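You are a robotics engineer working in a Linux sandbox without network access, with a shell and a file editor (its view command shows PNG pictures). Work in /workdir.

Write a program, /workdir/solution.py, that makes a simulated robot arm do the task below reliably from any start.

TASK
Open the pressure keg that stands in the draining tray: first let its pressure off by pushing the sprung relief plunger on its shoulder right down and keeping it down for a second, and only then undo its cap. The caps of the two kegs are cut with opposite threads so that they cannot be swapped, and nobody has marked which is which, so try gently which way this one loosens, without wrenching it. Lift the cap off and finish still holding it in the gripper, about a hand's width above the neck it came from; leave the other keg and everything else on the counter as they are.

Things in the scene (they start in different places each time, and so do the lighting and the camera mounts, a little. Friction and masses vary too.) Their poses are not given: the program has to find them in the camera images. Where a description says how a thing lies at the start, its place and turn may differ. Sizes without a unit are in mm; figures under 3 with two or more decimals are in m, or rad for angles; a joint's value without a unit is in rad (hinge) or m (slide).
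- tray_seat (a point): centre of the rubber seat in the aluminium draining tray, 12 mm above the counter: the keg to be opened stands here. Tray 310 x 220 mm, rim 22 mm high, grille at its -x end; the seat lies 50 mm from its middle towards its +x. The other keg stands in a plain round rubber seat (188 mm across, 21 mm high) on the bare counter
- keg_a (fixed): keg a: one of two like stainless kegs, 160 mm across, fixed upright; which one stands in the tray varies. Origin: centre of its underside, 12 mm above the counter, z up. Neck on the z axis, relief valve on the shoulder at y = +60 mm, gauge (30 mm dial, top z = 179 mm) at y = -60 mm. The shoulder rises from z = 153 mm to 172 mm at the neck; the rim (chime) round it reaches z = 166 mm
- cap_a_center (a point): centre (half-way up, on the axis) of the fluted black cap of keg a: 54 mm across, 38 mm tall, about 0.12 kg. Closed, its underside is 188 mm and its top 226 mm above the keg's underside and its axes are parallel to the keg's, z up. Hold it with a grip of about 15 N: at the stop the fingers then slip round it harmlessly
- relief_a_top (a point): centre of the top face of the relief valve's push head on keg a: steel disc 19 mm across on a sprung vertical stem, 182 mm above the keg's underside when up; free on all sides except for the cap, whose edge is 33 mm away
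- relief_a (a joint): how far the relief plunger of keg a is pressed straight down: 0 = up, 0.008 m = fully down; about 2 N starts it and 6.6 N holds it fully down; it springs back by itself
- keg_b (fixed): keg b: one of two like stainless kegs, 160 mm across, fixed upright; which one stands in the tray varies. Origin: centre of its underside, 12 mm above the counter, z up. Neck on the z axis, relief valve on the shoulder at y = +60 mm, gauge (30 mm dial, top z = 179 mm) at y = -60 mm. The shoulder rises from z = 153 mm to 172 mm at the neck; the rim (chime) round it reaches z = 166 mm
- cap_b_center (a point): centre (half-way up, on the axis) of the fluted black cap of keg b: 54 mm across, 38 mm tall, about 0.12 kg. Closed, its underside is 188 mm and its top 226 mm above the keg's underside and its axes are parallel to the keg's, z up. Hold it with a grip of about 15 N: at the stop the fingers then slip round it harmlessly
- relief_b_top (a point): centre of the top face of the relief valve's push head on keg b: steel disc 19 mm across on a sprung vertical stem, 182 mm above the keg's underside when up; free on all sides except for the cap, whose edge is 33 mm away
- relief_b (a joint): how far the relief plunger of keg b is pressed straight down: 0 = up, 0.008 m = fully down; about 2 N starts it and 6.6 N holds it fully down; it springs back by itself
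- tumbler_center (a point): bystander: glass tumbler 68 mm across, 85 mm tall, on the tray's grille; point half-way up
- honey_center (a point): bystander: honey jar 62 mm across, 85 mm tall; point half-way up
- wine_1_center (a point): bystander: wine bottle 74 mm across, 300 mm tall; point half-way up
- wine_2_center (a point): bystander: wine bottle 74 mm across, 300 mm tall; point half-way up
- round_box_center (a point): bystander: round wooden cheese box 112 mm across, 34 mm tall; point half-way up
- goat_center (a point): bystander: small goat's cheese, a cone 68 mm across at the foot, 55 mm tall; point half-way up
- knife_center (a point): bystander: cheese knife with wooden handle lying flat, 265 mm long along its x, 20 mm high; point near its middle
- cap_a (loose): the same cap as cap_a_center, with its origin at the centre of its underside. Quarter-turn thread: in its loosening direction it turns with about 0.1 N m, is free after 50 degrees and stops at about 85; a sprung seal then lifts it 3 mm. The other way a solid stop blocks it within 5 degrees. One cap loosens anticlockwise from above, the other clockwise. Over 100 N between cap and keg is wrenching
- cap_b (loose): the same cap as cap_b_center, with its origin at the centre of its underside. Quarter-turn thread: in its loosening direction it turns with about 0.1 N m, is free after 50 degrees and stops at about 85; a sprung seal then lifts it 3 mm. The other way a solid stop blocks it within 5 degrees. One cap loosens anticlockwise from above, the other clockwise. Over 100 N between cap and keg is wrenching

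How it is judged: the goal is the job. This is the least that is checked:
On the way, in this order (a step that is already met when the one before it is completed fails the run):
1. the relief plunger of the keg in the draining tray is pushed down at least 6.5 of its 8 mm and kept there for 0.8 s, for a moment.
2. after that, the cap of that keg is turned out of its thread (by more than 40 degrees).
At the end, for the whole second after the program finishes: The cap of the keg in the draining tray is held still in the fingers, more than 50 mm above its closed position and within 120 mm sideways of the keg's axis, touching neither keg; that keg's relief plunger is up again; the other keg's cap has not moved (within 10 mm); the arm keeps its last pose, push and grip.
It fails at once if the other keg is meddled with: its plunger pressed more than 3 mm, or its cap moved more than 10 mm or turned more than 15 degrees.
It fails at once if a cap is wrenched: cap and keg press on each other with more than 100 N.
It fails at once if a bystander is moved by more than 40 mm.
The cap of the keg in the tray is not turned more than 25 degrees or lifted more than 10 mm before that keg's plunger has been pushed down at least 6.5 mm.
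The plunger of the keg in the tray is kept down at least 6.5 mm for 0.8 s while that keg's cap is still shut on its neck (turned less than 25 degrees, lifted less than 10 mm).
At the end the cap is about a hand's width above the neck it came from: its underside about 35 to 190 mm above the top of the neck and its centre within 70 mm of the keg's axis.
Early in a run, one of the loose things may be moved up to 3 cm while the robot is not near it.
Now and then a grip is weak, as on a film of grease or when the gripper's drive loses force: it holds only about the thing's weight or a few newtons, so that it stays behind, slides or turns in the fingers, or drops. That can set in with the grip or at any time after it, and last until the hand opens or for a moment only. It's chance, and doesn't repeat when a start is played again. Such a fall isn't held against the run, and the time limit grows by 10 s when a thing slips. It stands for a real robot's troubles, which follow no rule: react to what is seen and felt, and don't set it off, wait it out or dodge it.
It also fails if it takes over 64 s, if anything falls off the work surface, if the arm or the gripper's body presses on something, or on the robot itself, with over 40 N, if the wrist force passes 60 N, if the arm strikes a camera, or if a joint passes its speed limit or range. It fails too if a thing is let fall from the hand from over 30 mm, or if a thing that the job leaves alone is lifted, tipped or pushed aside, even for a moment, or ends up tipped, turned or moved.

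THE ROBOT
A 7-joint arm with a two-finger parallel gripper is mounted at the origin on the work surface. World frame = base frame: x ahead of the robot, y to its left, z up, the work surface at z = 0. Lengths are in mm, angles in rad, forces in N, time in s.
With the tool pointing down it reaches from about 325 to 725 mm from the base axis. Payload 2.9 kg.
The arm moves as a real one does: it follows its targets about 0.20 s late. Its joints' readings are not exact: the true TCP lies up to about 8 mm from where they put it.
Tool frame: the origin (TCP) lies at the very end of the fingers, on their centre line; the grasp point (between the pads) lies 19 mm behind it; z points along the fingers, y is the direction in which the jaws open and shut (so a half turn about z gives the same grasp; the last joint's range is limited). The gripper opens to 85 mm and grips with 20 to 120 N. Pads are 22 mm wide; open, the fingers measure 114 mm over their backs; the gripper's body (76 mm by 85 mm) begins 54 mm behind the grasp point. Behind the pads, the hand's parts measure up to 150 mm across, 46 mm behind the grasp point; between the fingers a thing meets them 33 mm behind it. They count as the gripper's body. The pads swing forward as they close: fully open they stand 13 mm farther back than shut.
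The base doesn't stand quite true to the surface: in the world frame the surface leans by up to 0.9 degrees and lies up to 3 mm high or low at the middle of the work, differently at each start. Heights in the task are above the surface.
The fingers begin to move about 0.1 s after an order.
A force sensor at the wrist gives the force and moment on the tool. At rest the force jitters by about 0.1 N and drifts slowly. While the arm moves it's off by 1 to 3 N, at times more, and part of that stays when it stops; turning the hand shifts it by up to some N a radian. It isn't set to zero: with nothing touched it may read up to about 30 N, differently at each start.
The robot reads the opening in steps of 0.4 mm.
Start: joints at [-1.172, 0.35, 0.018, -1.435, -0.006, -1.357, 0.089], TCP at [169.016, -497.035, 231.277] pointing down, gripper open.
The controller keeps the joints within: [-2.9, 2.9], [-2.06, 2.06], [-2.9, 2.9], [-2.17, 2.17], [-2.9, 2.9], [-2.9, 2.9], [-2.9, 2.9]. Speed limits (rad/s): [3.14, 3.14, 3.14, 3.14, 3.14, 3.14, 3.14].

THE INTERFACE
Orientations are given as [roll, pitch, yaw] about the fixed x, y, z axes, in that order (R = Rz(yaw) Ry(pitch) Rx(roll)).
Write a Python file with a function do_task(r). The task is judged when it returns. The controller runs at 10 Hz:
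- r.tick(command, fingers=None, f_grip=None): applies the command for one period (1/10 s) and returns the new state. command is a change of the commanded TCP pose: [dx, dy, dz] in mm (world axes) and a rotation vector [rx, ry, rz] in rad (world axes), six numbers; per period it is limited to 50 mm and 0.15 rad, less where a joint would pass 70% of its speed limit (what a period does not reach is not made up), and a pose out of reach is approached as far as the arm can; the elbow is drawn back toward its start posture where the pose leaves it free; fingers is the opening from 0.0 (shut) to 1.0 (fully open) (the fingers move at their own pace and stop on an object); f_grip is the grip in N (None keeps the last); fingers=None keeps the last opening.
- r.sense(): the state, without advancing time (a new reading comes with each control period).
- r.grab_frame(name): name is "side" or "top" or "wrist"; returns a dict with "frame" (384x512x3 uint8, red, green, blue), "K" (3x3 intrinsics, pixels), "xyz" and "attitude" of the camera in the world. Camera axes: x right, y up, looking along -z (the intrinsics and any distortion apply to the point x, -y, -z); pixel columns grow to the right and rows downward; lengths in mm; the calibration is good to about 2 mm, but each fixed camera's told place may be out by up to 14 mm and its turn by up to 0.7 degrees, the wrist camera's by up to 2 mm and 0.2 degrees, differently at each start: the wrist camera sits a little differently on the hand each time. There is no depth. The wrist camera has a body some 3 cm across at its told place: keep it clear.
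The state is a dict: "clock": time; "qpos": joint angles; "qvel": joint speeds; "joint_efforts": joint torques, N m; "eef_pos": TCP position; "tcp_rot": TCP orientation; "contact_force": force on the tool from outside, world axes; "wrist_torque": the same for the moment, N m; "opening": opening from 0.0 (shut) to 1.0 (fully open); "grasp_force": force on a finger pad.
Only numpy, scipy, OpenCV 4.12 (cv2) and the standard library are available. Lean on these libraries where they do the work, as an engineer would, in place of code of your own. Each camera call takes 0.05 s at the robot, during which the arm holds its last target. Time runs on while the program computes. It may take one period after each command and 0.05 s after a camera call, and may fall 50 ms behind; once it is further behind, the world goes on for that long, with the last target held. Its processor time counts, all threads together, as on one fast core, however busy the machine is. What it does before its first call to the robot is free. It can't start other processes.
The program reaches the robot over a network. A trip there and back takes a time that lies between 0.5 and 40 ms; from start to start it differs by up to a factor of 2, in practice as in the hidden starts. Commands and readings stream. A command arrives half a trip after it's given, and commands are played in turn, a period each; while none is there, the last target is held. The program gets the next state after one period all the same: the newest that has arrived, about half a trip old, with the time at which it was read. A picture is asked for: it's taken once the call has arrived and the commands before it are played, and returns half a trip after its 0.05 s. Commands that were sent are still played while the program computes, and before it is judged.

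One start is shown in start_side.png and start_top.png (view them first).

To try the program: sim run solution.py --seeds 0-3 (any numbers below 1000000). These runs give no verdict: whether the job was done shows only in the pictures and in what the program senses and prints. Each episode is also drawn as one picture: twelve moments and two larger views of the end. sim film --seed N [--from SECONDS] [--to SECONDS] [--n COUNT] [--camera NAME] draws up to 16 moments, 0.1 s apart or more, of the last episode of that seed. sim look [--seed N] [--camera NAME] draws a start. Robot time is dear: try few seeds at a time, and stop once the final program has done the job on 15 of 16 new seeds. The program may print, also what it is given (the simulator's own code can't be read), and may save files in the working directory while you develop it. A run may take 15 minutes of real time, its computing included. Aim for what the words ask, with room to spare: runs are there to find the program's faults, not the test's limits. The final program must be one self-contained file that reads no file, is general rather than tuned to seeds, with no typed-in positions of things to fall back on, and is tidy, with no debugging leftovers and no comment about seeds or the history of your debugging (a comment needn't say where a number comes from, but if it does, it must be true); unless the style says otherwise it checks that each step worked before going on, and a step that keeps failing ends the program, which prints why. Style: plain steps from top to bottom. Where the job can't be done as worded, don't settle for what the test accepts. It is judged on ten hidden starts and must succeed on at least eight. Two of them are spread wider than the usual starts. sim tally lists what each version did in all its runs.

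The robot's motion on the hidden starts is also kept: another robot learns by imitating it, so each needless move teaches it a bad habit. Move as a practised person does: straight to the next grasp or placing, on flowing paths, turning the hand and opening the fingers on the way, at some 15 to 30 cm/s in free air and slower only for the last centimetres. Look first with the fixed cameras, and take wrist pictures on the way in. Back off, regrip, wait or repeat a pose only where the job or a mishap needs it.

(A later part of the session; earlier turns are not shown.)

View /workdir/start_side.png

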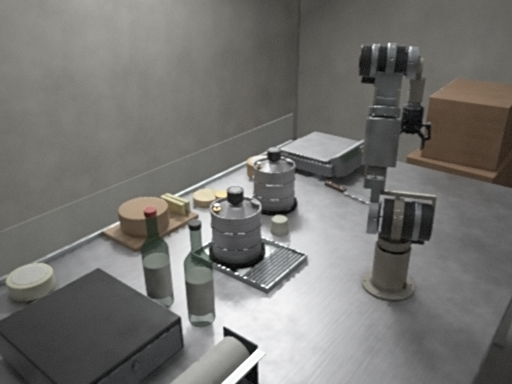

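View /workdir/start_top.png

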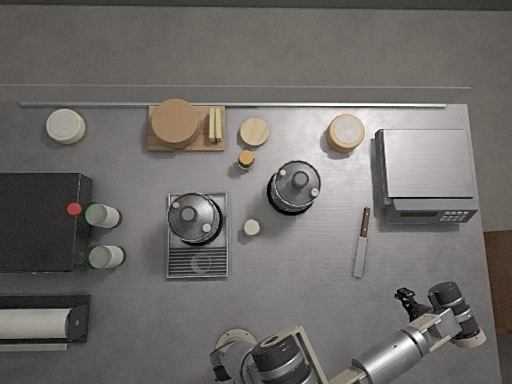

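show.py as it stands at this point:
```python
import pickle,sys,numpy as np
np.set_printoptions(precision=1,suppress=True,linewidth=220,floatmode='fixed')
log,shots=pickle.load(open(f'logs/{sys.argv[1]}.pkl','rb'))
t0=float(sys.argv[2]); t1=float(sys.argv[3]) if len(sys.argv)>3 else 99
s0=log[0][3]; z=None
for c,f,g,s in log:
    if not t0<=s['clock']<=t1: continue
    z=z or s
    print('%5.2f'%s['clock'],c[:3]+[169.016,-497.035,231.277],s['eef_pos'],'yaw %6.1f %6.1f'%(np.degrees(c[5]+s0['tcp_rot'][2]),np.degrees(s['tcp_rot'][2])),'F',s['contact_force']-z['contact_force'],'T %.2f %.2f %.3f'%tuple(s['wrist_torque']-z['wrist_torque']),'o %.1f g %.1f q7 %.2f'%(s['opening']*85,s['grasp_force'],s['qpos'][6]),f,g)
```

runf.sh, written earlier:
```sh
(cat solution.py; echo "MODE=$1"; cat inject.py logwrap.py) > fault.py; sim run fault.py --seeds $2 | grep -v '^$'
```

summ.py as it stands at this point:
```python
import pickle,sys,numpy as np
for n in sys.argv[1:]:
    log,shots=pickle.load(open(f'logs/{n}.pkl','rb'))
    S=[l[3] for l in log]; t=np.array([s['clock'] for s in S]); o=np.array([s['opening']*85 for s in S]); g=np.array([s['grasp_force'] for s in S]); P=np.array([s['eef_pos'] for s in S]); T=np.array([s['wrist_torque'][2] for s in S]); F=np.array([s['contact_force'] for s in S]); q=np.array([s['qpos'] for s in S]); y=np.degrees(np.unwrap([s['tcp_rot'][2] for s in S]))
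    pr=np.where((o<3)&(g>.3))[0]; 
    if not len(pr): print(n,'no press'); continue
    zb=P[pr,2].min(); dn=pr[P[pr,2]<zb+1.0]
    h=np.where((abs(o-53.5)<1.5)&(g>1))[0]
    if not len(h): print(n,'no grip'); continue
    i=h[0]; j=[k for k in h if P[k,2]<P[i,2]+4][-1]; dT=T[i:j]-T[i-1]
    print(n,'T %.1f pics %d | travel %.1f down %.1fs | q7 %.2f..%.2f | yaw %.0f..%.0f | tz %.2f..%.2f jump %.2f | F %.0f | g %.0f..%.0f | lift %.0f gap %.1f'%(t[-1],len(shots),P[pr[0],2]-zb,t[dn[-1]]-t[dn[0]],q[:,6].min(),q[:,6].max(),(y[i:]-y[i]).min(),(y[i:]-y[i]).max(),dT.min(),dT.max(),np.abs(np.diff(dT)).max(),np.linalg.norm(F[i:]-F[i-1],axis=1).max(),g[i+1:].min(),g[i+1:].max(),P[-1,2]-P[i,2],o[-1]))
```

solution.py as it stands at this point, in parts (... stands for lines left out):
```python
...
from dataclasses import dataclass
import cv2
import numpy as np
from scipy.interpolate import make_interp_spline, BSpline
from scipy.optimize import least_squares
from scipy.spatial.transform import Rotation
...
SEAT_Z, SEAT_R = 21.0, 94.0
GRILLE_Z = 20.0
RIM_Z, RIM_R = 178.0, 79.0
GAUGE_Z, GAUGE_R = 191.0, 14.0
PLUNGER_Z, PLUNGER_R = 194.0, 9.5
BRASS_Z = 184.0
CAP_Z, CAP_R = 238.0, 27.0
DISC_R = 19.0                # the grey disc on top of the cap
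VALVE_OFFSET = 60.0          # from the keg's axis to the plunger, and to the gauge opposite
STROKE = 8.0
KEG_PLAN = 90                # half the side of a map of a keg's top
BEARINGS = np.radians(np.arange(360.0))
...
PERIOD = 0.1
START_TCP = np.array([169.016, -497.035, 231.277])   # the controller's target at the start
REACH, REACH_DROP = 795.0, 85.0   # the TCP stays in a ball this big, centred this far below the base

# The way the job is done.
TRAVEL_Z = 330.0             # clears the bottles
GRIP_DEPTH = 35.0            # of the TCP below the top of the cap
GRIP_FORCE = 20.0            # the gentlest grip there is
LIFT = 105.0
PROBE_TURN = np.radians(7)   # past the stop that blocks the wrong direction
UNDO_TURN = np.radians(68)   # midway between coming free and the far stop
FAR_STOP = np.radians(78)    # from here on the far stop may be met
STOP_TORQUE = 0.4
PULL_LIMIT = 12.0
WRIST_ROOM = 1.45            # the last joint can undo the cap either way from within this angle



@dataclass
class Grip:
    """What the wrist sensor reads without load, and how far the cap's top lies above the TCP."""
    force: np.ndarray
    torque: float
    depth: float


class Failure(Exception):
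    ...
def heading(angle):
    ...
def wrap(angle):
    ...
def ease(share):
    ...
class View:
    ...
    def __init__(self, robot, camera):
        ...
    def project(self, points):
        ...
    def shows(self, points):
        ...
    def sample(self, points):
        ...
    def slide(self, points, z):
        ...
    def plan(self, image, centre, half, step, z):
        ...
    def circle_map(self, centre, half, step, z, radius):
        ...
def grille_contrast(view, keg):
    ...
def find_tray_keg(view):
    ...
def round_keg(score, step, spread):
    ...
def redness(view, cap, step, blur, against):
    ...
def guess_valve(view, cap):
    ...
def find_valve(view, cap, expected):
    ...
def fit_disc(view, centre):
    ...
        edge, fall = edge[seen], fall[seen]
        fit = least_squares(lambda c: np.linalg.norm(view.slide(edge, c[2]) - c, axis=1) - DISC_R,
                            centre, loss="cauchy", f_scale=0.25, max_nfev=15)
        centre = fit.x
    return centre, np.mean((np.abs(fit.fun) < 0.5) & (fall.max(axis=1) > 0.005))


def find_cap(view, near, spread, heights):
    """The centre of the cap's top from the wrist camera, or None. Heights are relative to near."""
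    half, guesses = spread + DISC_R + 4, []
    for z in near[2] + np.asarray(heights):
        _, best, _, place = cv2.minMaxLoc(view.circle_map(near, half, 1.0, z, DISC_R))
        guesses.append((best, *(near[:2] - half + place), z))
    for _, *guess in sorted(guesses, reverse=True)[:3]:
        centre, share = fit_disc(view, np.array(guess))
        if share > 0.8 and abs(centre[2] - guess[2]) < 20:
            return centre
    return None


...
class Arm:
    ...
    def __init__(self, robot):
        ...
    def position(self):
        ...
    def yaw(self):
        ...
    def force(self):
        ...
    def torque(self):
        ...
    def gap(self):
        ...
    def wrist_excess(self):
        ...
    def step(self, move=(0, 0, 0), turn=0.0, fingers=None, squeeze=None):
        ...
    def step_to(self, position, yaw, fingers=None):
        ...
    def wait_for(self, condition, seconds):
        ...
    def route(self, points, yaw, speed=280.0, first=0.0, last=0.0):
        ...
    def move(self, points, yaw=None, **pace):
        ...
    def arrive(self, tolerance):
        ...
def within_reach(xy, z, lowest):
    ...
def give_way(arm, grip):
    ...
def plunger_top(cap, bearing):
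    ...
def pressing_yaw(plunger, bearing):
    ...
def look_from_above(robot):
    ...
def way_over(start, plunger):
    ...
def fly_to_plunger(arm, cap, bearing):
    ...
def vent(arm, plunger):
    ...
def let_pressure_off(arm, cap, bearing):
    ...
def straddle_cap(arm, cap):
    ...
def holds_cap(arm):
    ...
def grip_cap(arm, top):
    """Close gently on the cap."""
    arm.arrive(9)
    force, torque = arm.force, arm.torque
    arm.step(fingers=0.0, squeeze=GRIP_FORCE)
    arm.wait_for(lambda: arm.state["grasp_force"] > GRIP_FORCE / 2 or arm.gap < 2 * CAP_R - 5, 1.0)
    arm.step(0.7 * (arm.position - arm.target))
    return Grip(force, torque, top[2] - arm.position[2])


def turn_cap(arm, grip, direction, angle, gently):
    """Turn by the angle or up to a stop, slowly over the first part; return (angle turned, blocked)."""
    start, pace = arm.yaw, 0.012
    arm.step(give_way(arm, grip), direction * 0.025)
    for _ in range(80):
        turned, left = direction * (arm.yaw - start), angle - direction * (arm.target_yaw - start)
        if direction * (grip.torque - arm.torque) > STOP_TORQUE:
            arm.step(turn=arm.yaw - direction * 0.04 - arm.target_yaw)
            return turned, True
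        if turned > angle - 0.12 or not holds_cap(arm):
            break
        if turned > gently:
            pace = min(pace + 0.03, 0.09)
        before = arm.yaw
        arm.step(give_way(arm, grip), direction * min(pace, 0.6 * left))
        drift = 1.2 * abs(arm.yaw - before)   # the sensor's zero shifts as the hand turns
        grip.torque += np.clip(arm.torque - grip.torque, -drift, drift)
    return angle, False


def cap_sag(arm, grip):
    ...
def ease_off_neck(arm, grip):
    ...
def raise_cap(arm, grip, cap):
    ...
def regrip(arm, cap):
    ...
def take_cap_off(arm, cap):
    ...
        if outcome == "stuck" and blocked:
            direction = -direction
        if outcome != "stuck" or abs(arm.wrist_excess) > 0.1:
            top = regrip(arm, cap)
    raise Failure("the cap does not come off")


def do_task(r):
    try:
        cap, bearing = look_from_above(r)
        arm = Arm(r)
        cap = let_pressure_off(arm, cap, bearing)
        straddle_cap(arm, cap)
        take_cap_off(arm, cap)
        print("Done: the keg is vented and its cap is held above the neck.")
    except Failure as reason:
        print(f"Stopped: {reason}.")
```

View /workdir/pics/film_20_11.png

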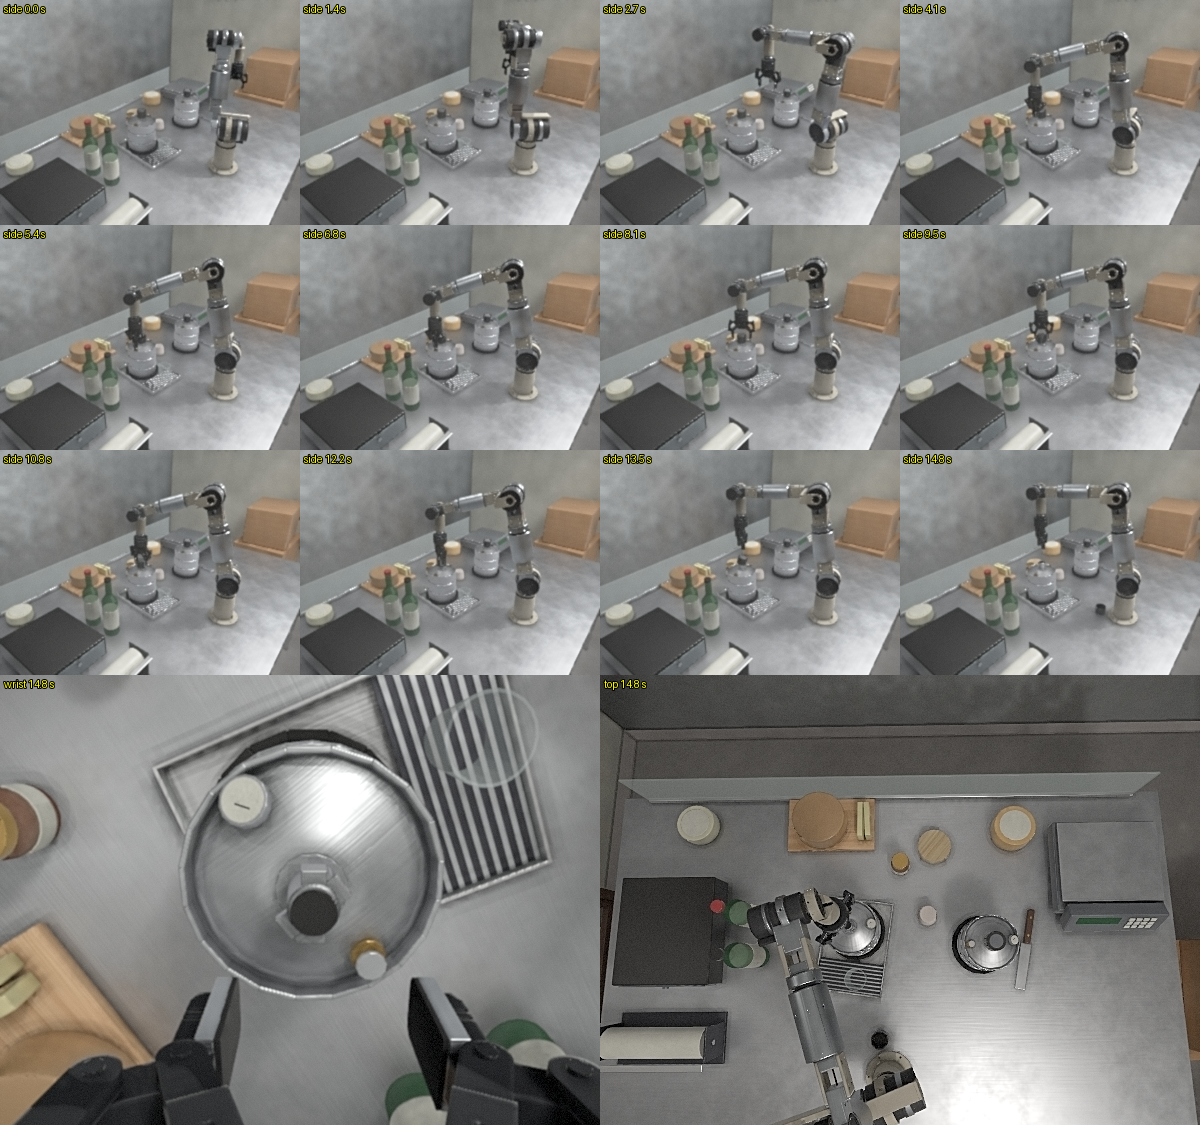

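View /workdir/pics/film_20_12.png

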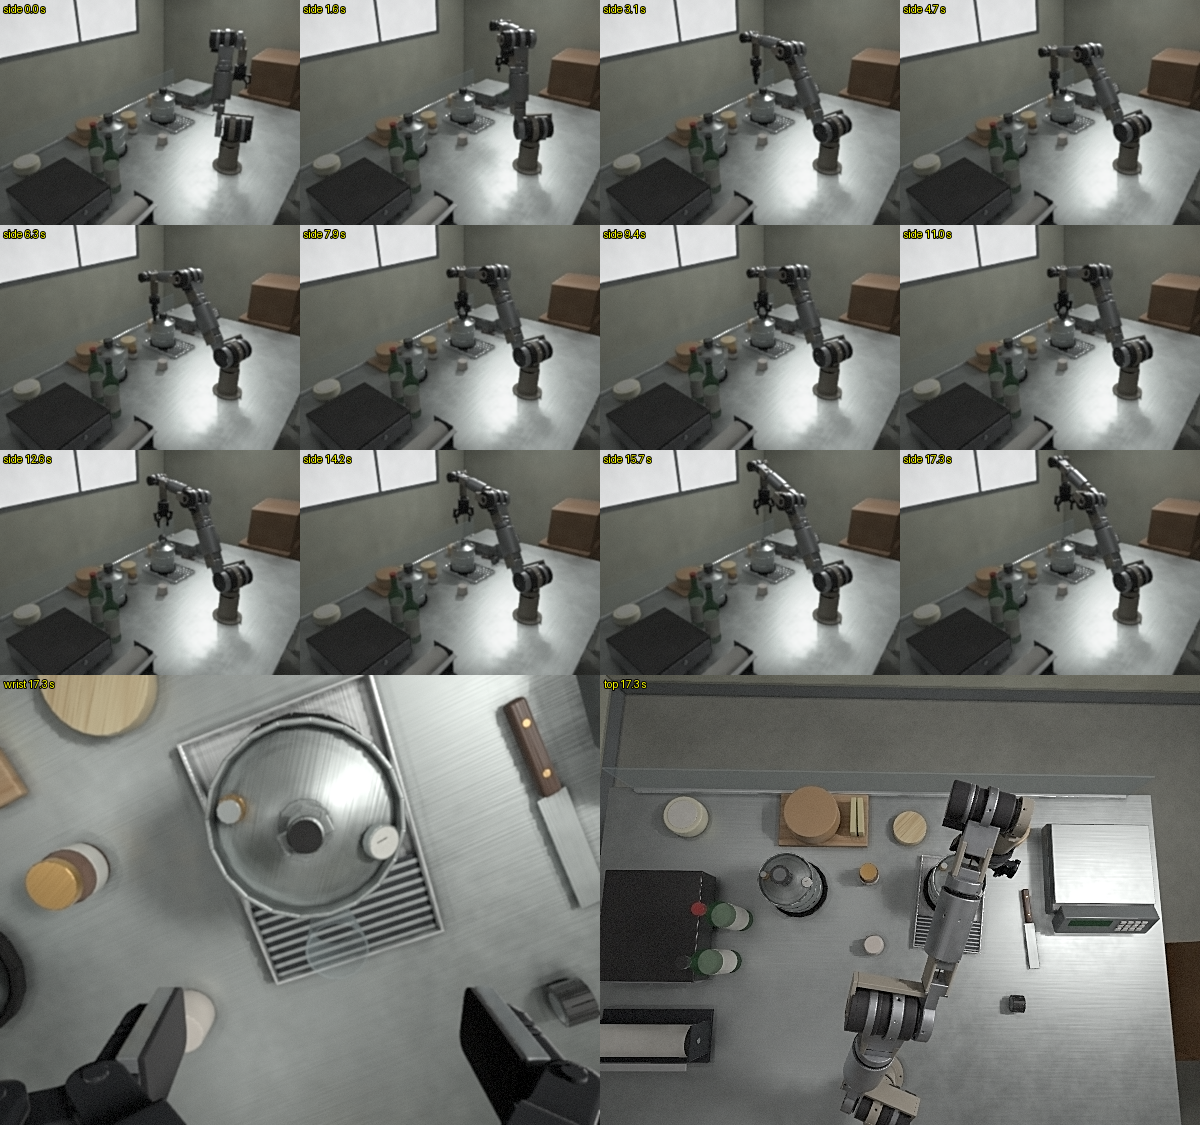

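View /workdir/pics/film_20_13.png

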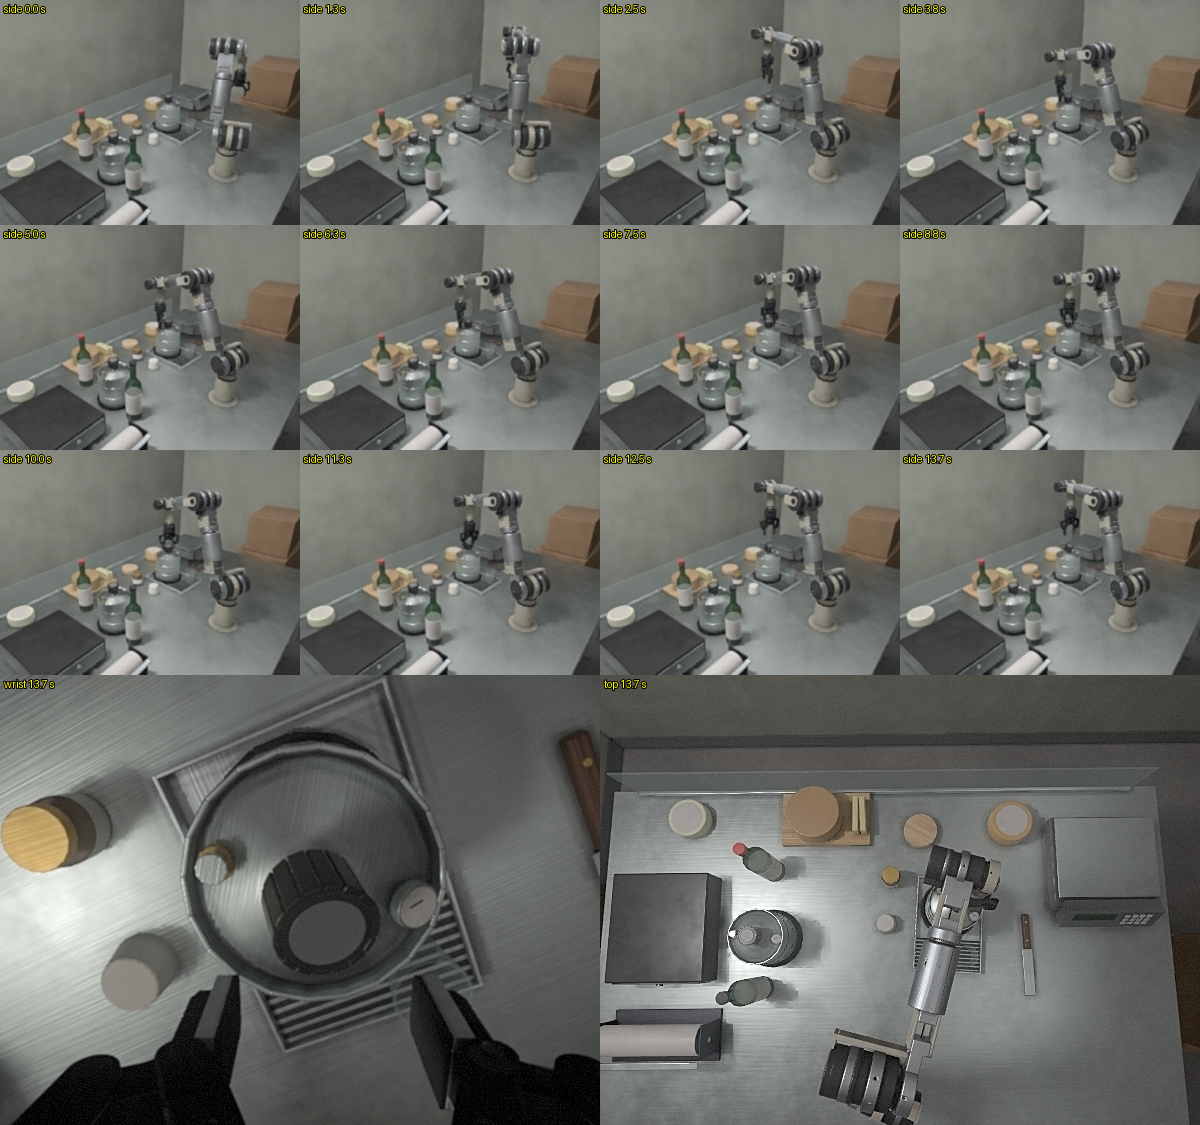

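```bash
cd /workdir; python3 - <<'E'
s=open('solution.py').read()
def rep(a,b):
    global s
    assert s.count(a)==1,(a,s.count(a)); s=s.replace(a,b)
def between(a,b,new):
    global s
    i=s.index(a); j=s.index(b,i); s=s[:i]+new+s[j:]
rep('def find_cap(view, near, spread, heights):','def find_cap(view, near, spread, heights, least_fit=0.8):')
rep('if share > 0.8 and','if share > least_fit and')
between('def turn_cap(','def do_task','''def turn_cap(arm, grip, direction, angle, probe, speed):
    """Turn by the angle or up to a stop, feeling the way over the probe angle: (turned, blocked)."""
    start, pace = arm.yaw, PROBE_SPEED
    arm.step(give_way(arm, grip), direction * 0.025)
    for _ in range(80):
        turned, left = direction * (arm.yaw - start), angle - direction * (arm.target_yaw - start)
        if direction * (grip.torque - arm.torque) > STOP_TORQUE:
            arm.step(turn=arm.yaw - direction * 0.04 - arm.target_yaw)
            return turned, True
        if turned > angle - 0.12 or not holds_cap(arm):
            break
        if turned > probe:
            pace = min(pace + 0.3, speed)
        before = arm.yaw
        arm.step(give_way(arm, grip), direction * min(pace * PERIOD, 0.6 * left))
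        drift = 1.2 * abs(arm.yaw - before)   # the sensor's zero shifts as the hand turns
        grip.torque += np.clip(arm.torque - grip.torque, -drift, drift)
    return angle, False


def cap_sag(arm, grip):
    """How far the cap is seen to hang below its place in the fingers; NaN if it is not seen."""
    view = View(arm.robot, "wrist")
    place = np.asarray(arm.robot.sense()["eef_pos"]) + [0, 0, grip.depth]
    found = find_cap(view, place, 8, [0, -10, -20, -30])
    return np.nan if found is None else place[2] - found[2]


def ease_off_neck(arm, grip):
    """Pull up lightly. The cap is "stuck" in its thread, has "slipped" in the fingers, or is "free"."""
    start = arm.position[2]
    for _ in range(25):
        risen = arm.position[2] - start
        if (grip.force - arm.force)[2] > PULL_LIMIT:
            break
        if not holds_cap(arm):
            return "slipped"
        if risen > 12:
            return "slipped" if cap_sag(arm, grip) > 8 else "free"
        arm.step([*give_way(arm, grip)[:2], 2.0 if risen < 4 else 5.0])
    arm.step([0, 0, arm.position[2] - arm.target[2]])
    arm.wait_for(lambda: (grip.force - arm.force)[2] < 4, 0.6)
    return "slipped" if arm.position[2] - start > 4 else "stuck"


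def put_back(arm, cap):
    """Lower a sliding cap until it meets the neck."""
    rest, seated = arm.force, cap[2] - GRIP_DEPTH + 5
    while holds_cap(arm) and arm.target[2] > seated and (arm.force - rest)[2] < 5:
        arm.step([*(0.3 * (cap - arm.target)[:2]), -15 if arm.target[2] > seated + 55 else -3])


def raise_cap(arm, grip, cap):
    """Carry the cap to its height above the neck; tell whether it sits still in the fingers."""
    z = cap[2] - GRIP_DEPTH + LIFT
    arm.move([np.append(arm.target[:2], z - 40), within_reach(cap[:2], z, z)], first=50, speed=180)
    arm.wait_for(lambda: np.abs(arm.state["qvel"]).max() < 0.02, 0.6)
    sag = cap_sag(arm, grip)
    if holds_cap(arm) and not sag < 5:
        print("The cap is not seen in its place in the fingers; gripping harder.")
        for _ in range(4):
            arm.step(squeeze=3 * GRIP_FORCE)
        if cap_sag(arm, grip) - sag > 1.5:
            put_back(arm, cap)
            return False
    return holds_cap(arm)


def let_go_and_return(arm, cap):
    """Open, find the cap on its neck, and straddle it with the wrist unwound; return its top."""
    arm.step(fingers=1.0)
    if not arm.wait_for(lambda: arm.gap > 75, 1.5):
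        raise Failure("the fingers do not open")
    top = find_cap(View(arm.robot, "wrist"), cap, 25, [0, 12, 24])
    if top is None:
        # The cap may be hidden by the hand, or sit askew on the neck.
        arm.move([within_reach(cap[:2], cap[2] + 65, cap[2] + 45)])
        top = find_cap(View(arm.robot, "wrist"), cap, 25, [0, 8, 16, 24], least_fit=0.45)
    if top is None:
        raise Failure("the cap has fallen off the keg")
    arm.move([top - [0, 0, GRIP_DEPTH]], arm.target_yaw + arm.wrist_excess, speed=150)
    return top


def take_cap_off(arm, cap):
    """Find the loosening direction by feel, undo the cap and lift it, regripping after a slip."""
    direction = 1 if arm.state["qpos"][6] > 0 else -1
    grip, turned, outcome = grip_cap(arm, cap), 0.0, "stuck"
    for _ in range(7):
        blocked = False
        if outcome == "stuck":
            speed = TURN_SPEED if turned == 0 else RETRY_SPEED
            angle, blocked = turn_cap(arm, grip, direction, UNDO_TURN, PROBE_TURN, speed)
            turned += angle
            if blocked and turned < FAR_STOP:
                direction = -direction
                turned, blocked = turn_cap(arm, grip, direction, UNDO_TURN + BACKLASH, 0, TURN_SPEED)
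        outcome = ease_off_neck(arm, grip)
        if outcome == "free" and raise_cap(arm, grip, cap):
            return
        print("The cap is still in its thread." if outcome == "stuck" else "The cap slipped.")
        if outcome == "stuck" and blocked:
            direction = -direction
        if outcome != "stuck" or abs(arm.wrist_excess) > 0.1:
            grip = grip_cap(arm, let_go_and_return(arm, cap))
    raise Failure("the cap does not come off")


''')
rep('''STOP_TORQUE =''','''BACKLASH = np.radians(4.5)   # from the blocking stop back to the closed position
PROBE_SPEED, RETRY_SPEED, TURN_SPEED = 0.12, 0.3, 0.9   # rad/s
STOP_TORQUE =''')
rep('LIFT = 105.0','LIFT = 100.0')
open('solution.py','w').write(s)
E
python3 - <<'E'
import pickle,numpy as np,cv2
from solution import *
class F:
    def __init__(s,f): s.f=f
    def grab_frame(s,n): return s.f
for n in range(2,16):
    log,shots=pickle.load(open(f'logs/{n}.pkl','rb')); out=[]
    for k,f,s in shots:
        if s['grasp_force']>12:
            p=s['eef_pos']+[0,0,35]; c=find_cap(View(F(f),''),p,8,[0,-10,-20,-30]); out.append(None if c is None else round(float((p-c)[2]),1))
    print(n,out)
E
sh runf.sh "('time',1,22)" 9; sh runf.sh "('height',40,4)" 13-15
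```

```text
2 [4.3, 2.4]
3 [3.6, 1.8]
4 [3.1, 0.4]
5 [4.9, 3.4]
6 [5.4, 3.7]
7 [3.7, 2.8]
8 [3.6, 1.5]
9 [5.0, 3.6]
10 [3.4, 1.4]
11 [6.7, 4.8]
12 [15.1, 4.2, 2.2]
13 [5.0]
14 [7.2]
15 [4.9]
seed 9: ran (16.07 s, 0.1 s of it while the program computed)
  peaks (forces smoothed over 0.04 s; joint_speed as a share of its limit): {'wrist_N': 18.6, 'joint_speed': 0.48}
  printed:
    inject at 7.8167 0.0
    Done: the keg is vented and its cap is held above the neck.
    log 16
seed 9 drawn, picture: /workdir/pics/film_21_9.png
1 run
seed 13: ran (18.76 s, 0.12 s of it while the program computed)
  peaks (forces smoothed over 0.04 s; joint_speed as a share of its limit): {'wrist_N': 19.64, 'joint_speed': 0.37}
  printed:
    inject at 11.7167 43.1868899999717
    The cap slipped.
    Done: the keg is vented and its cap is held above the neck.
    log 17
seed 14: ran (19.27 s, 0.18 s of it while the program computed)
  peaks (forces smoothed over 0.04 s; joint_speed as a share of its limit): {'wrist_N': 21.76, 'joint_speed': 0.28}
  printed:
    inject at 11.5833 43.58467051605237
    The cap slipped.
    The cap is not seen in its place in the fingers; gripping harder.
    Done: the keg is vented and its cap is held above the neck.
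    log 18
seed 15: ran (26.4 s, 0.15 s of it while the program computed)
  peaks (forces smoothed over 0.04 s; joint_speed as a share of its limit): {'wrist_N': 25.88, 'joint_speed': 0.47}
  printed:
    The cap slipped.
    The cap is still in its thread.
    inject at 19.4167 48.06327743138351
    The cap slipped.
    Done: the keg is vented and its cap is held above the neck.
    log 19
seed 13 drawn, picture: /workdir/pics/film_24_13.png
seed 14 drawn, picture: /workdir/pics/film_24_14.png
seed 15 drawn, picture: /workdir/pics/film_24_15.png
3 run
```

```bash
cd /workdir; python3 - <<'E'
s=open('solution.py').read()
def rep(a,b):
    global s
    assert s.count(a)==1,(a,s.count(a)); s=s.replace(a,b)
rep('''and how far the cap's top lies above the TCP."""''','''and how far below the camera the cap's top lies."""''')
rep('''    return Grip(force, torque, top[2] - arm.position[2])
''','''    view = View(arm.robot, "wrist")
    seen = find_cap(view, top, 8, [0])
    return Grip(force, torque, view.origin[2] - (top if seen is None else seen)[2])
''')
rep('''place = np.asarray(arm.robot.sense()["eef_pos"]) + [0, 0, grip.depth]''','''place = np.append(arm.position[:2], view.origin[2] - grip.depth)''')
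rep('cap_sag(arm, grip) > 8','cap_sag(arm, grip) > 7')
rep('not sag < 5','not sag < 4')
open('solution.py','w').write(s)
E
python3 show.py 16 9.6 11.2 | cut -c1-150; echo; python3 show.py 19 8.3 13 | cut -c1-150;  python3 summ.py 16 17 18 19
```

View /workdir/pics/film_24_14.png

```text
 9.62 [ 640.6 -178.1  198.7] [ 640.9 -178.2  196.9] yaw  -55.5  -66.1 F [0.0 0.0 0.0] T 0.00 0.00 0.000 o 55.6 g 0.2 q7 1.02 0.655 None
 9.72 [ 640.7 -178.1  198.2] [ 640.9 -178.3  195.9] yaw  -50.3  -61.1 F [ 1.4 -0.6 -0.7] T -0.03 -0.10 0.013 o 55.6 g 0.0 q7 0.94 0.655 None
 9.82 [ 640.8 -178.2  197.5] [ 640.8 -178.3  195.5] yaw  -45.2  -56.1 F [ 1.4 -1.0 -0.1] T -0.01 -0.08 0.016 o 55.6 g 0.1 q7 0.85 0.655 None
 9.92 [ 640.8 -178.2  196.9] [ 640.6 -178.3  195.1] yaw  -40.0  -50.9 F [ 1.7 -0.6  0.4] T -0.02 -0.11 0.032 o 55.6 g 0.0 q7 0.77 0.655 None
10.02 [ 640.7 -178.2  196.3] [ 640.8 -178.4  194.5] yaw  -34.8  -45.7 F [ 1.8 -0.1 -1.0] T -0.02 -0.14 0.030 o 55.6 g 0.0 q7 0.68 0.655 None
10.12 [ 640.7 -178.3  195.8] [ 640.8 -178.4  193.9] yaw  -29.7  -40.4 F [ 1.2 -0.3 -0.4] T -0.02 -0.16 0.039 o 55.6 g 0.0 q7 0.59 0.0 None
10.22 [ 640.7 -178.3  195.2] [ 640.7 -178.6  193.8] yaw  -24.5  -35.5 F [1.1 1.4 3.1] T 0.03 -0.04 0.006 o 53.5 g 22.7 q7 0.51 0.0 None
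10.32 [ 640.7 -178.3  194.9] [ 641.3 -178.8  193.8] yaw  -20.8  -31.4 F [3.4 2.0 3.5] T 0.30 -0.16 -1.205 o 53.5 g 26.9 q7 0.44 0.0 None
10.42 [ 640.7 -178.3  194.9] [ 642.8 -179.5  193.8] yaw  -29.4  -27.4 F [6.5 1.5 2.1] T 0.25 -0.62 -1.694 o 53.5 g 33.7 q7 0.37 0.0 None
10.52 [ 641.5 -178.6  194.6] [ 643.1 -179.6  193.8] yaw  -30.8  -26.6 F [7.3 1.1 2.7] T 0.17 -1.00 -1.431 o 53.5 g 34.5 q7 0.36 0.0 None
10.62 [ 642.3 -178.8  194.4] [ 643.0 -179.7  193.8] yaw  -31.5  -27.9 F [ 9.7 -1.3  2.1] T -0.26 -1.43 -0.243 o 53.5 g 33.9 q7 0.38 0.0 None
10.72 [ 643.0 -179.1  194.3] [ 642.3 -179.7  194.0] yaw  -33.9  -29.4 F [ 5.7 -1.0 -2.4] T -0.19 -0.77 0.049 o 53.5 g 33.3 q7 0.40 0.0 None
10.82 [ 643.0 -179.3  194.2] [ 642.1 -179.7  194.0] yaw  -38.0  -30.6 F [ 3.6 -0.1 -4.7] T -0.11 -0.36 0.093 o 53.5 g 33.1 q7 0.42 0.0 None
10.92 [ 642.8 -179.4  193.9] [ 642.0 -179.8  194.0] yaw  -43.2  -33.4 F [ 2.5 -0.3 -3.8] T -0.03 -0.15 0.103 o 53.5 g 33.1 q7 0.46 0.0 None
11.02 [ 642.5 -179.6  193.8] [ 641.9 -180.0  194.0] yaw  -48.3  -37.2 F [ 1.6  0.7 -3.6] T -0.01 -0.12 0.082 o 53.5 g 33.2 q7 0.52 0.0 None
11.12 [ 642.3 -179.7  193.8] [ 641.8 -180.2  194.0] yaw  -53.5  -41.8 F [ 1.7  0.5 -1.9] T -0.04 -0.17 0.087 o 53.5 g 33.2 q7 0.60 0.0 None

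 8.32 [496.3 196.8 200.6] [494.7 212.8 202.6] yaw  -57.1  -68.8 F [0.0 0.0 0.0] T 0.00 0.00 0.000 o 84.9 g 0.0 q7 1.74 1.0 None
 8.42 [498.6 192.4 200.6] [495.2 206.3 202.6] yaw  -52.9  -62.9 F [ 0.0 -0.9  0.8] T 0.01 -0.01 -0.008 o 84.9 g 0.0 q7 1.63 1.0 None
 8.52 [500.5 189.8 200.6] [496.6 200.8 202.5] yaw  -50.0  -57.6 F [ 1.2 -1.2  1.0] T 0.02 -0.03 0.003 o 84.9 g 0.0 q7 1.53 1.0 None
 8.62 [501.3 188.8 200.6] [498.3 196.7 202.4] yaw  -49.0  -53.6 F [0.3 0.1 0.9] T 0.03 -0.04 0.004 o 84.9 g 0.0 q7 1.45 1.0 None
 8.72 [501.3 188.8 200.6] [499.4 193.8 202.4] yaw  -49.0  -51.0 F [ 1.4 -0.0  0.6] T 0.03 -0.05 0.002 o 84.9 g 0.0 q7 1.40 0.0 20.0
 8.82 [501.3 188.8 200.6] [499.9 192.4 202.4] yaw  -49.0  -49.7 F [ 0.7 -0.4  0.1] T 0.04 -0.05 0.009 o 75.2 g 0.0 q7 1.37 0.0 None
 8.92 [501.3 188.8 200.6] [500.3 191.4 202.5] yaw  -49.0  -49.3 F [ 1.1 -0.6  0.6] T 0.05 -0.06 0.004 o 61.1 g 0.0 q7 1.36 0.0 None
 9.02 [501.3 188.8 200.6] [499.5 189.8 202.8] yaw  -49.0  -49.5 F [-2.1  0.4  9.9] T 0.10 0.65 -0.001 o 53.5 g 23.7 q7 1.36 0.0 None
 9.12 [500.0 189.5 202.1] [499.5 189.8 202.8] yaw  -49.0  -49.4 F [-1.9  2.3  5.8] T 0.46 0.61 0.004 o 53.5 g 23.1 q7 1.36 0.0 None
 9.22 [499.9 189.6 202.6] [500.5 188.6 202.7] yaw  -47.6  -49.0 F [-0.1  1.2 -0.1] T 0.38 0.07 0.047 o 53.5 g 21.1 q7 1.35 0.0 None
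 9.32 [500.1 189.3 202.6] [500.7 188.4 202.7] yaw  -46.9  -48.6 F [ 0.9 -0.0  2.4] T 0.15 -0.03 0.008 o 53.5 g 21.6 q7 1.34 0.0 None
 9.42 [500.3 189.0 202.6] [500.8 188.4 202.6] yaw  -46.2  -48.4 F [ 0.6 -0.3  2.0] T 0.05 -0.02 0.008 o 53.5 g 21.7 q7 1.34 0.0 None
 9.52 [500.4 188.9 202.6] [500.7 188.4 202.5] yaw  -45.5  -47.7 F [ 1.1 -0.4  1.8] T 0.06 -0.09 -0.031 o 53.5 g 21.7 q7 1.33 0.0 None
 9.62 [500.5 188.7 202.6] [500.7 188.5 202.5] yaw  -44.8  -46.9 F [ 0.5 -0.5  1.5] T 0.06 -0.10 -0.032 o 53.5 g 21.8 q7 1.31 0.0 None
 9.72 [500.6 188.7 202.6] [500.7 188.5 202.5] yaw  -44.1  -46.1 F [ 0.9 -0.7  1.5] T 0.07 -0.10 -0.026 o 53.5 g 21.8 q7 1.29 0.0 None
 9.82 [500.6 188.6 202.5] [500.7 188.6 202.5] yaw  -43.4  -45.3 F [ 1.1 -0.8  1.9] T 0.07 -0.10 -0.019 o 53.5 g 21.8 q7 1.28 0.0 None
 9.92 [500.6 188.6 202.5] [500.7 188.6 202.5] yaw  -42.8  -44.6 F [ 1.0 -0.3  1.7] T 0.07 -0.10 -0.023 o 53.5 g 21.8 q7 1.27 0.0 None
10.02 [500.7 188.6 202.5] [500.7 188.6 202.5] yaw  -42.1  -43.9 F [ 1.2 -0.3  1.6] T 0.08 -0.10 -0.020 o 53.5 g 21.8 q7 1.25 0.0 None
10.12 [500.7 188.6 202.5] [500.7 188.6 202.5] yaw  -41.4  -43.2 F [ 0.7 -0.5  2.0] T 0.07 -0.10 -0.018 o 53.5 g 21.7 q7 1.24 0.0 None
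10.22 [500.7 188.6 202.5] [500.8 188.7 202.5] yaw  -40.7  -42.5 F [ 0.8 -0.5  1.8] T 0.08 -0.10 -0.023 o 53.5 g 21.8 q7 1.23 0.0 None
10.32 [500.7 188.6 202.5] [500.8 188.7 202.5] yaw  -40.0  -41.8 F [ 0.7 -0.5  1.6] T 0.09 -0.09 -0.033 o 53.5 g 21.7 q7 1.21 0.0 None
10.42 [500.7 188.7 202.5] [500.8 188.7 202.5] yaw  -37.6  -41.0 F [ 0.9 -0.3  1.4] T 0.07 -0.08 -0.067 o 53.5 g 21.7 q7 1.20 0.0 None
10.52 [500.7 188.7 202.5] [500.7 188.6 202.4] yaw  -33.5  -39.6 F [ 0.6 -1.2  2.0] T 0.05 -0.06 -0.083 o 53.5 g 21.6 q7 1.18 0.0 None
10.62 [500.7 188.6 202.5] [500.7 188.6 202.4] yaw  -28.3  -37.1 F [ 0.6 -0.5  0.3] T 0.11 -0.07 -0.116 o 53.5 g 24.5 q7 1.13 0.0 None
10.72 [500.7 188.6 202.5] [500.4 188.9 202.3] yaw  -23.2  -33.3 F [ 0.9 -0.7  1.3] T 0.05 -0.04 -0.107 o 53.5 g 31.0 q7 1.07 0.0 None
10.82 [500.6 188.7 202.4] [500.0 189.2 202.1] yaw  -18.0  -28.7 F [-0.0 -2.5  1.5] T -0.15 0.12 -0.042 o 53.5 g 33.7 q7 0.99 0.0 None
10.92 [500.4 188.8 202.3] [501.1 188.7 202.1] yaw  -12.9  -23.8 F [ 1.2 -0.5  0.6] T 0.12 -0.07 0.043 o 53.5 g 28.4 q7 0.90 0.0 None
11.02 [500.6 188.8 202.3] [501.7 188.6 202.1] yaw   -7.7  -18.8 F [-0.1 -0.9  2.1] T 0.06 0.05 0.050 o 53.5 g 21.8 q7 0.82 0.0 None
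11.12 [501.0 188.7 202.2] [501.8 188.8 201.6] yaw   -2.5  -13.8 F [-0.5 -0.3  1.5] T 0.12 -0.03 -0.089 o 53.5 g 26.5 q7 0.73 0.0 None
11.22 [501.2 188.7 202.0] [501.9 188.9 201.1] yaw    2.6   -8.6 F [-0.2  0.5  2.7] T 0.19 -0.05 -0.053 o 53.5 g 34.2 q7 0.64 0.0 None
11.32 [501.4 188.8 201.8] [502.0 189.1 200.7] yaw    7.8   -3.4 F [ 0.6 -1.1  2.0] T 0.17 -0.04 0.051 o 53.5 g 33.0 q7 0.55 0.0 None
11.42 [501.6 188.9 201.4] [502.0 189.3 200.2] yaw   12.9    2.6 F [ 1.0 -1.1  1.5] T 0.17 -0.02 0.106 o 53.5 g 22.9 q7 0.45 0.0 None
11.52 [501.7 189.0 201.1] [502.1 189.5 199.8] yaw   16.3    6.8 F [ 0.8 -0.8  1.8] T 0.24 -0.03 -0.045 o 53.5 g 24.5 q7 0.38 0.0 None
11.62 [501.8 189.2 200.7] [502.0 189.7 199.5] yaw   17.7   11.2 F [ 0.5 -0.5  1.5] T 0.25 -0.02 -0.046 o 53.5 g 33.0 q7 0.31 0.0 None
11.72 [501.9 189.3 200.3] [501.9 189.8 199.4] yaw   18.2   14.3 F [ 0.2 -1.5  1.3] T 0.22 -0.01 -0.001 o 53.5 g 36.4 q7 0.25 0.0 None
11.82 [501.9 189.5 202.3] [502.0 189.8 199.4] yaw   18.2   16.2 F [ 0.3 -1.3  1.4] T 0.17 0.00 0.035 o 53.5 g 36.8 q7 0.22 0.0 None
11.92 [501.9 189.6 204.3] [502.2 189.9 199.5] yaw   18.2   17.2 F [ 0.1 -1.0 -1.8] T 0.24 -0.03 0.096 o 53.5 g 36.1 q7 0.20 0.0 None
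12.02 [502.0 189.7 206.3] [502.2 189.9 200.5] yaw   18.2   18.3 F [-0.1 -1.1 -1.6] T 0.24 -0.03 0.134 o 53.5 g 34.1 q7 0.18 0.0 None
12.12 [502.1 189.8 208.3] [502.0 189.8 201.7] yaw   18.2   18.3 F [ 1.5 -0.5 -1.6] T 0.36 -0.18 0.172 o 53.5 g 32.5 q7 0.18 0.0 None
12.22 [502.0 189.8 210.3] [501.0 189.4 203.8] yaw   18.2   18.3 F [-0.3 -0.5 -1.2] T 0.46 0.08 0.167 o 53.5 g 29.0 q7 0.18 0.0 None
12.32 [501.7 189.7 215.3] [501.2 189.5 206.9] yaw   18.2   18.2 F [-0.5 -0.7 -0.8] T 0.33 0.06 0.171 o 53.5 g 22.8 q7 0.18 0.0 None
12.42 [501.6 189.6 220.3] [501.5 189.5 210.8] yaw   18.2   18.1 F [ 0.2 -1.3 -0.6] T 0.32 0.04 0.168 o 53.1 g 21.4 q7 0.18 0.0 None
12.52 [501.5 189.6 225.3] [501.6 189.5 215.4] yaw   18.2   18.0 F [ 0.2 -1.0 -1.3] T 0.31 0.03 0.157 o 53.1 g 21.3 q7 0.18 0.0 None
12.68 [501.5 189.6 225.3] [501.7 189.6 222.7] yaw   18.2   17.9 F [ 0.1 -0.2 -0.8] T 0.29 0.03 0.140 o 52.7 g 21.3 q7 0.18 1.0 None
12.78 [501.5 189.6 225.3] [502.0 189.3 224.8] yaw   18.2   17.9 F [ 0.6 -0.5  0.8] T 0.22 -0.00 0.122 o 63.2 g 0.0 q7 0.18 1.0 None
12.88 [501.5 189.6 225.3] [501.8 189.3 225.5] yaw   18.2   17.8 F [ 0.3 -0.9  0.4] T 0.22 -0.00 0.116 o 77.0 g 0.0 q7 0.18 1.0 None
16 T 14.7 pics 5 | travel 7.8 down 1.4s | q7 0.09..1.64 | yaw -13..60 | tz -1.66..0.13 jump 1.21 | F 9 | g 0..35 | lift 100 gap 53.5
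17 T 17.4 pics 8 | travel 7.8 down 1.5s | q7 0.09..2.06 | yaw -0..68 | tz -0.77..-0.00 jump 0.09 | F 11 | g 0..27 | lift 97 gap 53.1
18 T 17.9 pics 10 | travel 7.7 down 1.4s | q7 -0.15..1.20 | yaw 0..68 | tz -0.23..0.01 jump 0.09 | F 11 | g 0..62 | lift 100 gap 52.7
19 T 25.0 pics 11 | travel 8.2 down 1.5s | q7 -0.02..2.44 | yaw 0..78 | tz -0.95..0.20 jump 0.68 | F 26 | g 0..37 | lift 97 gap 53.1
```

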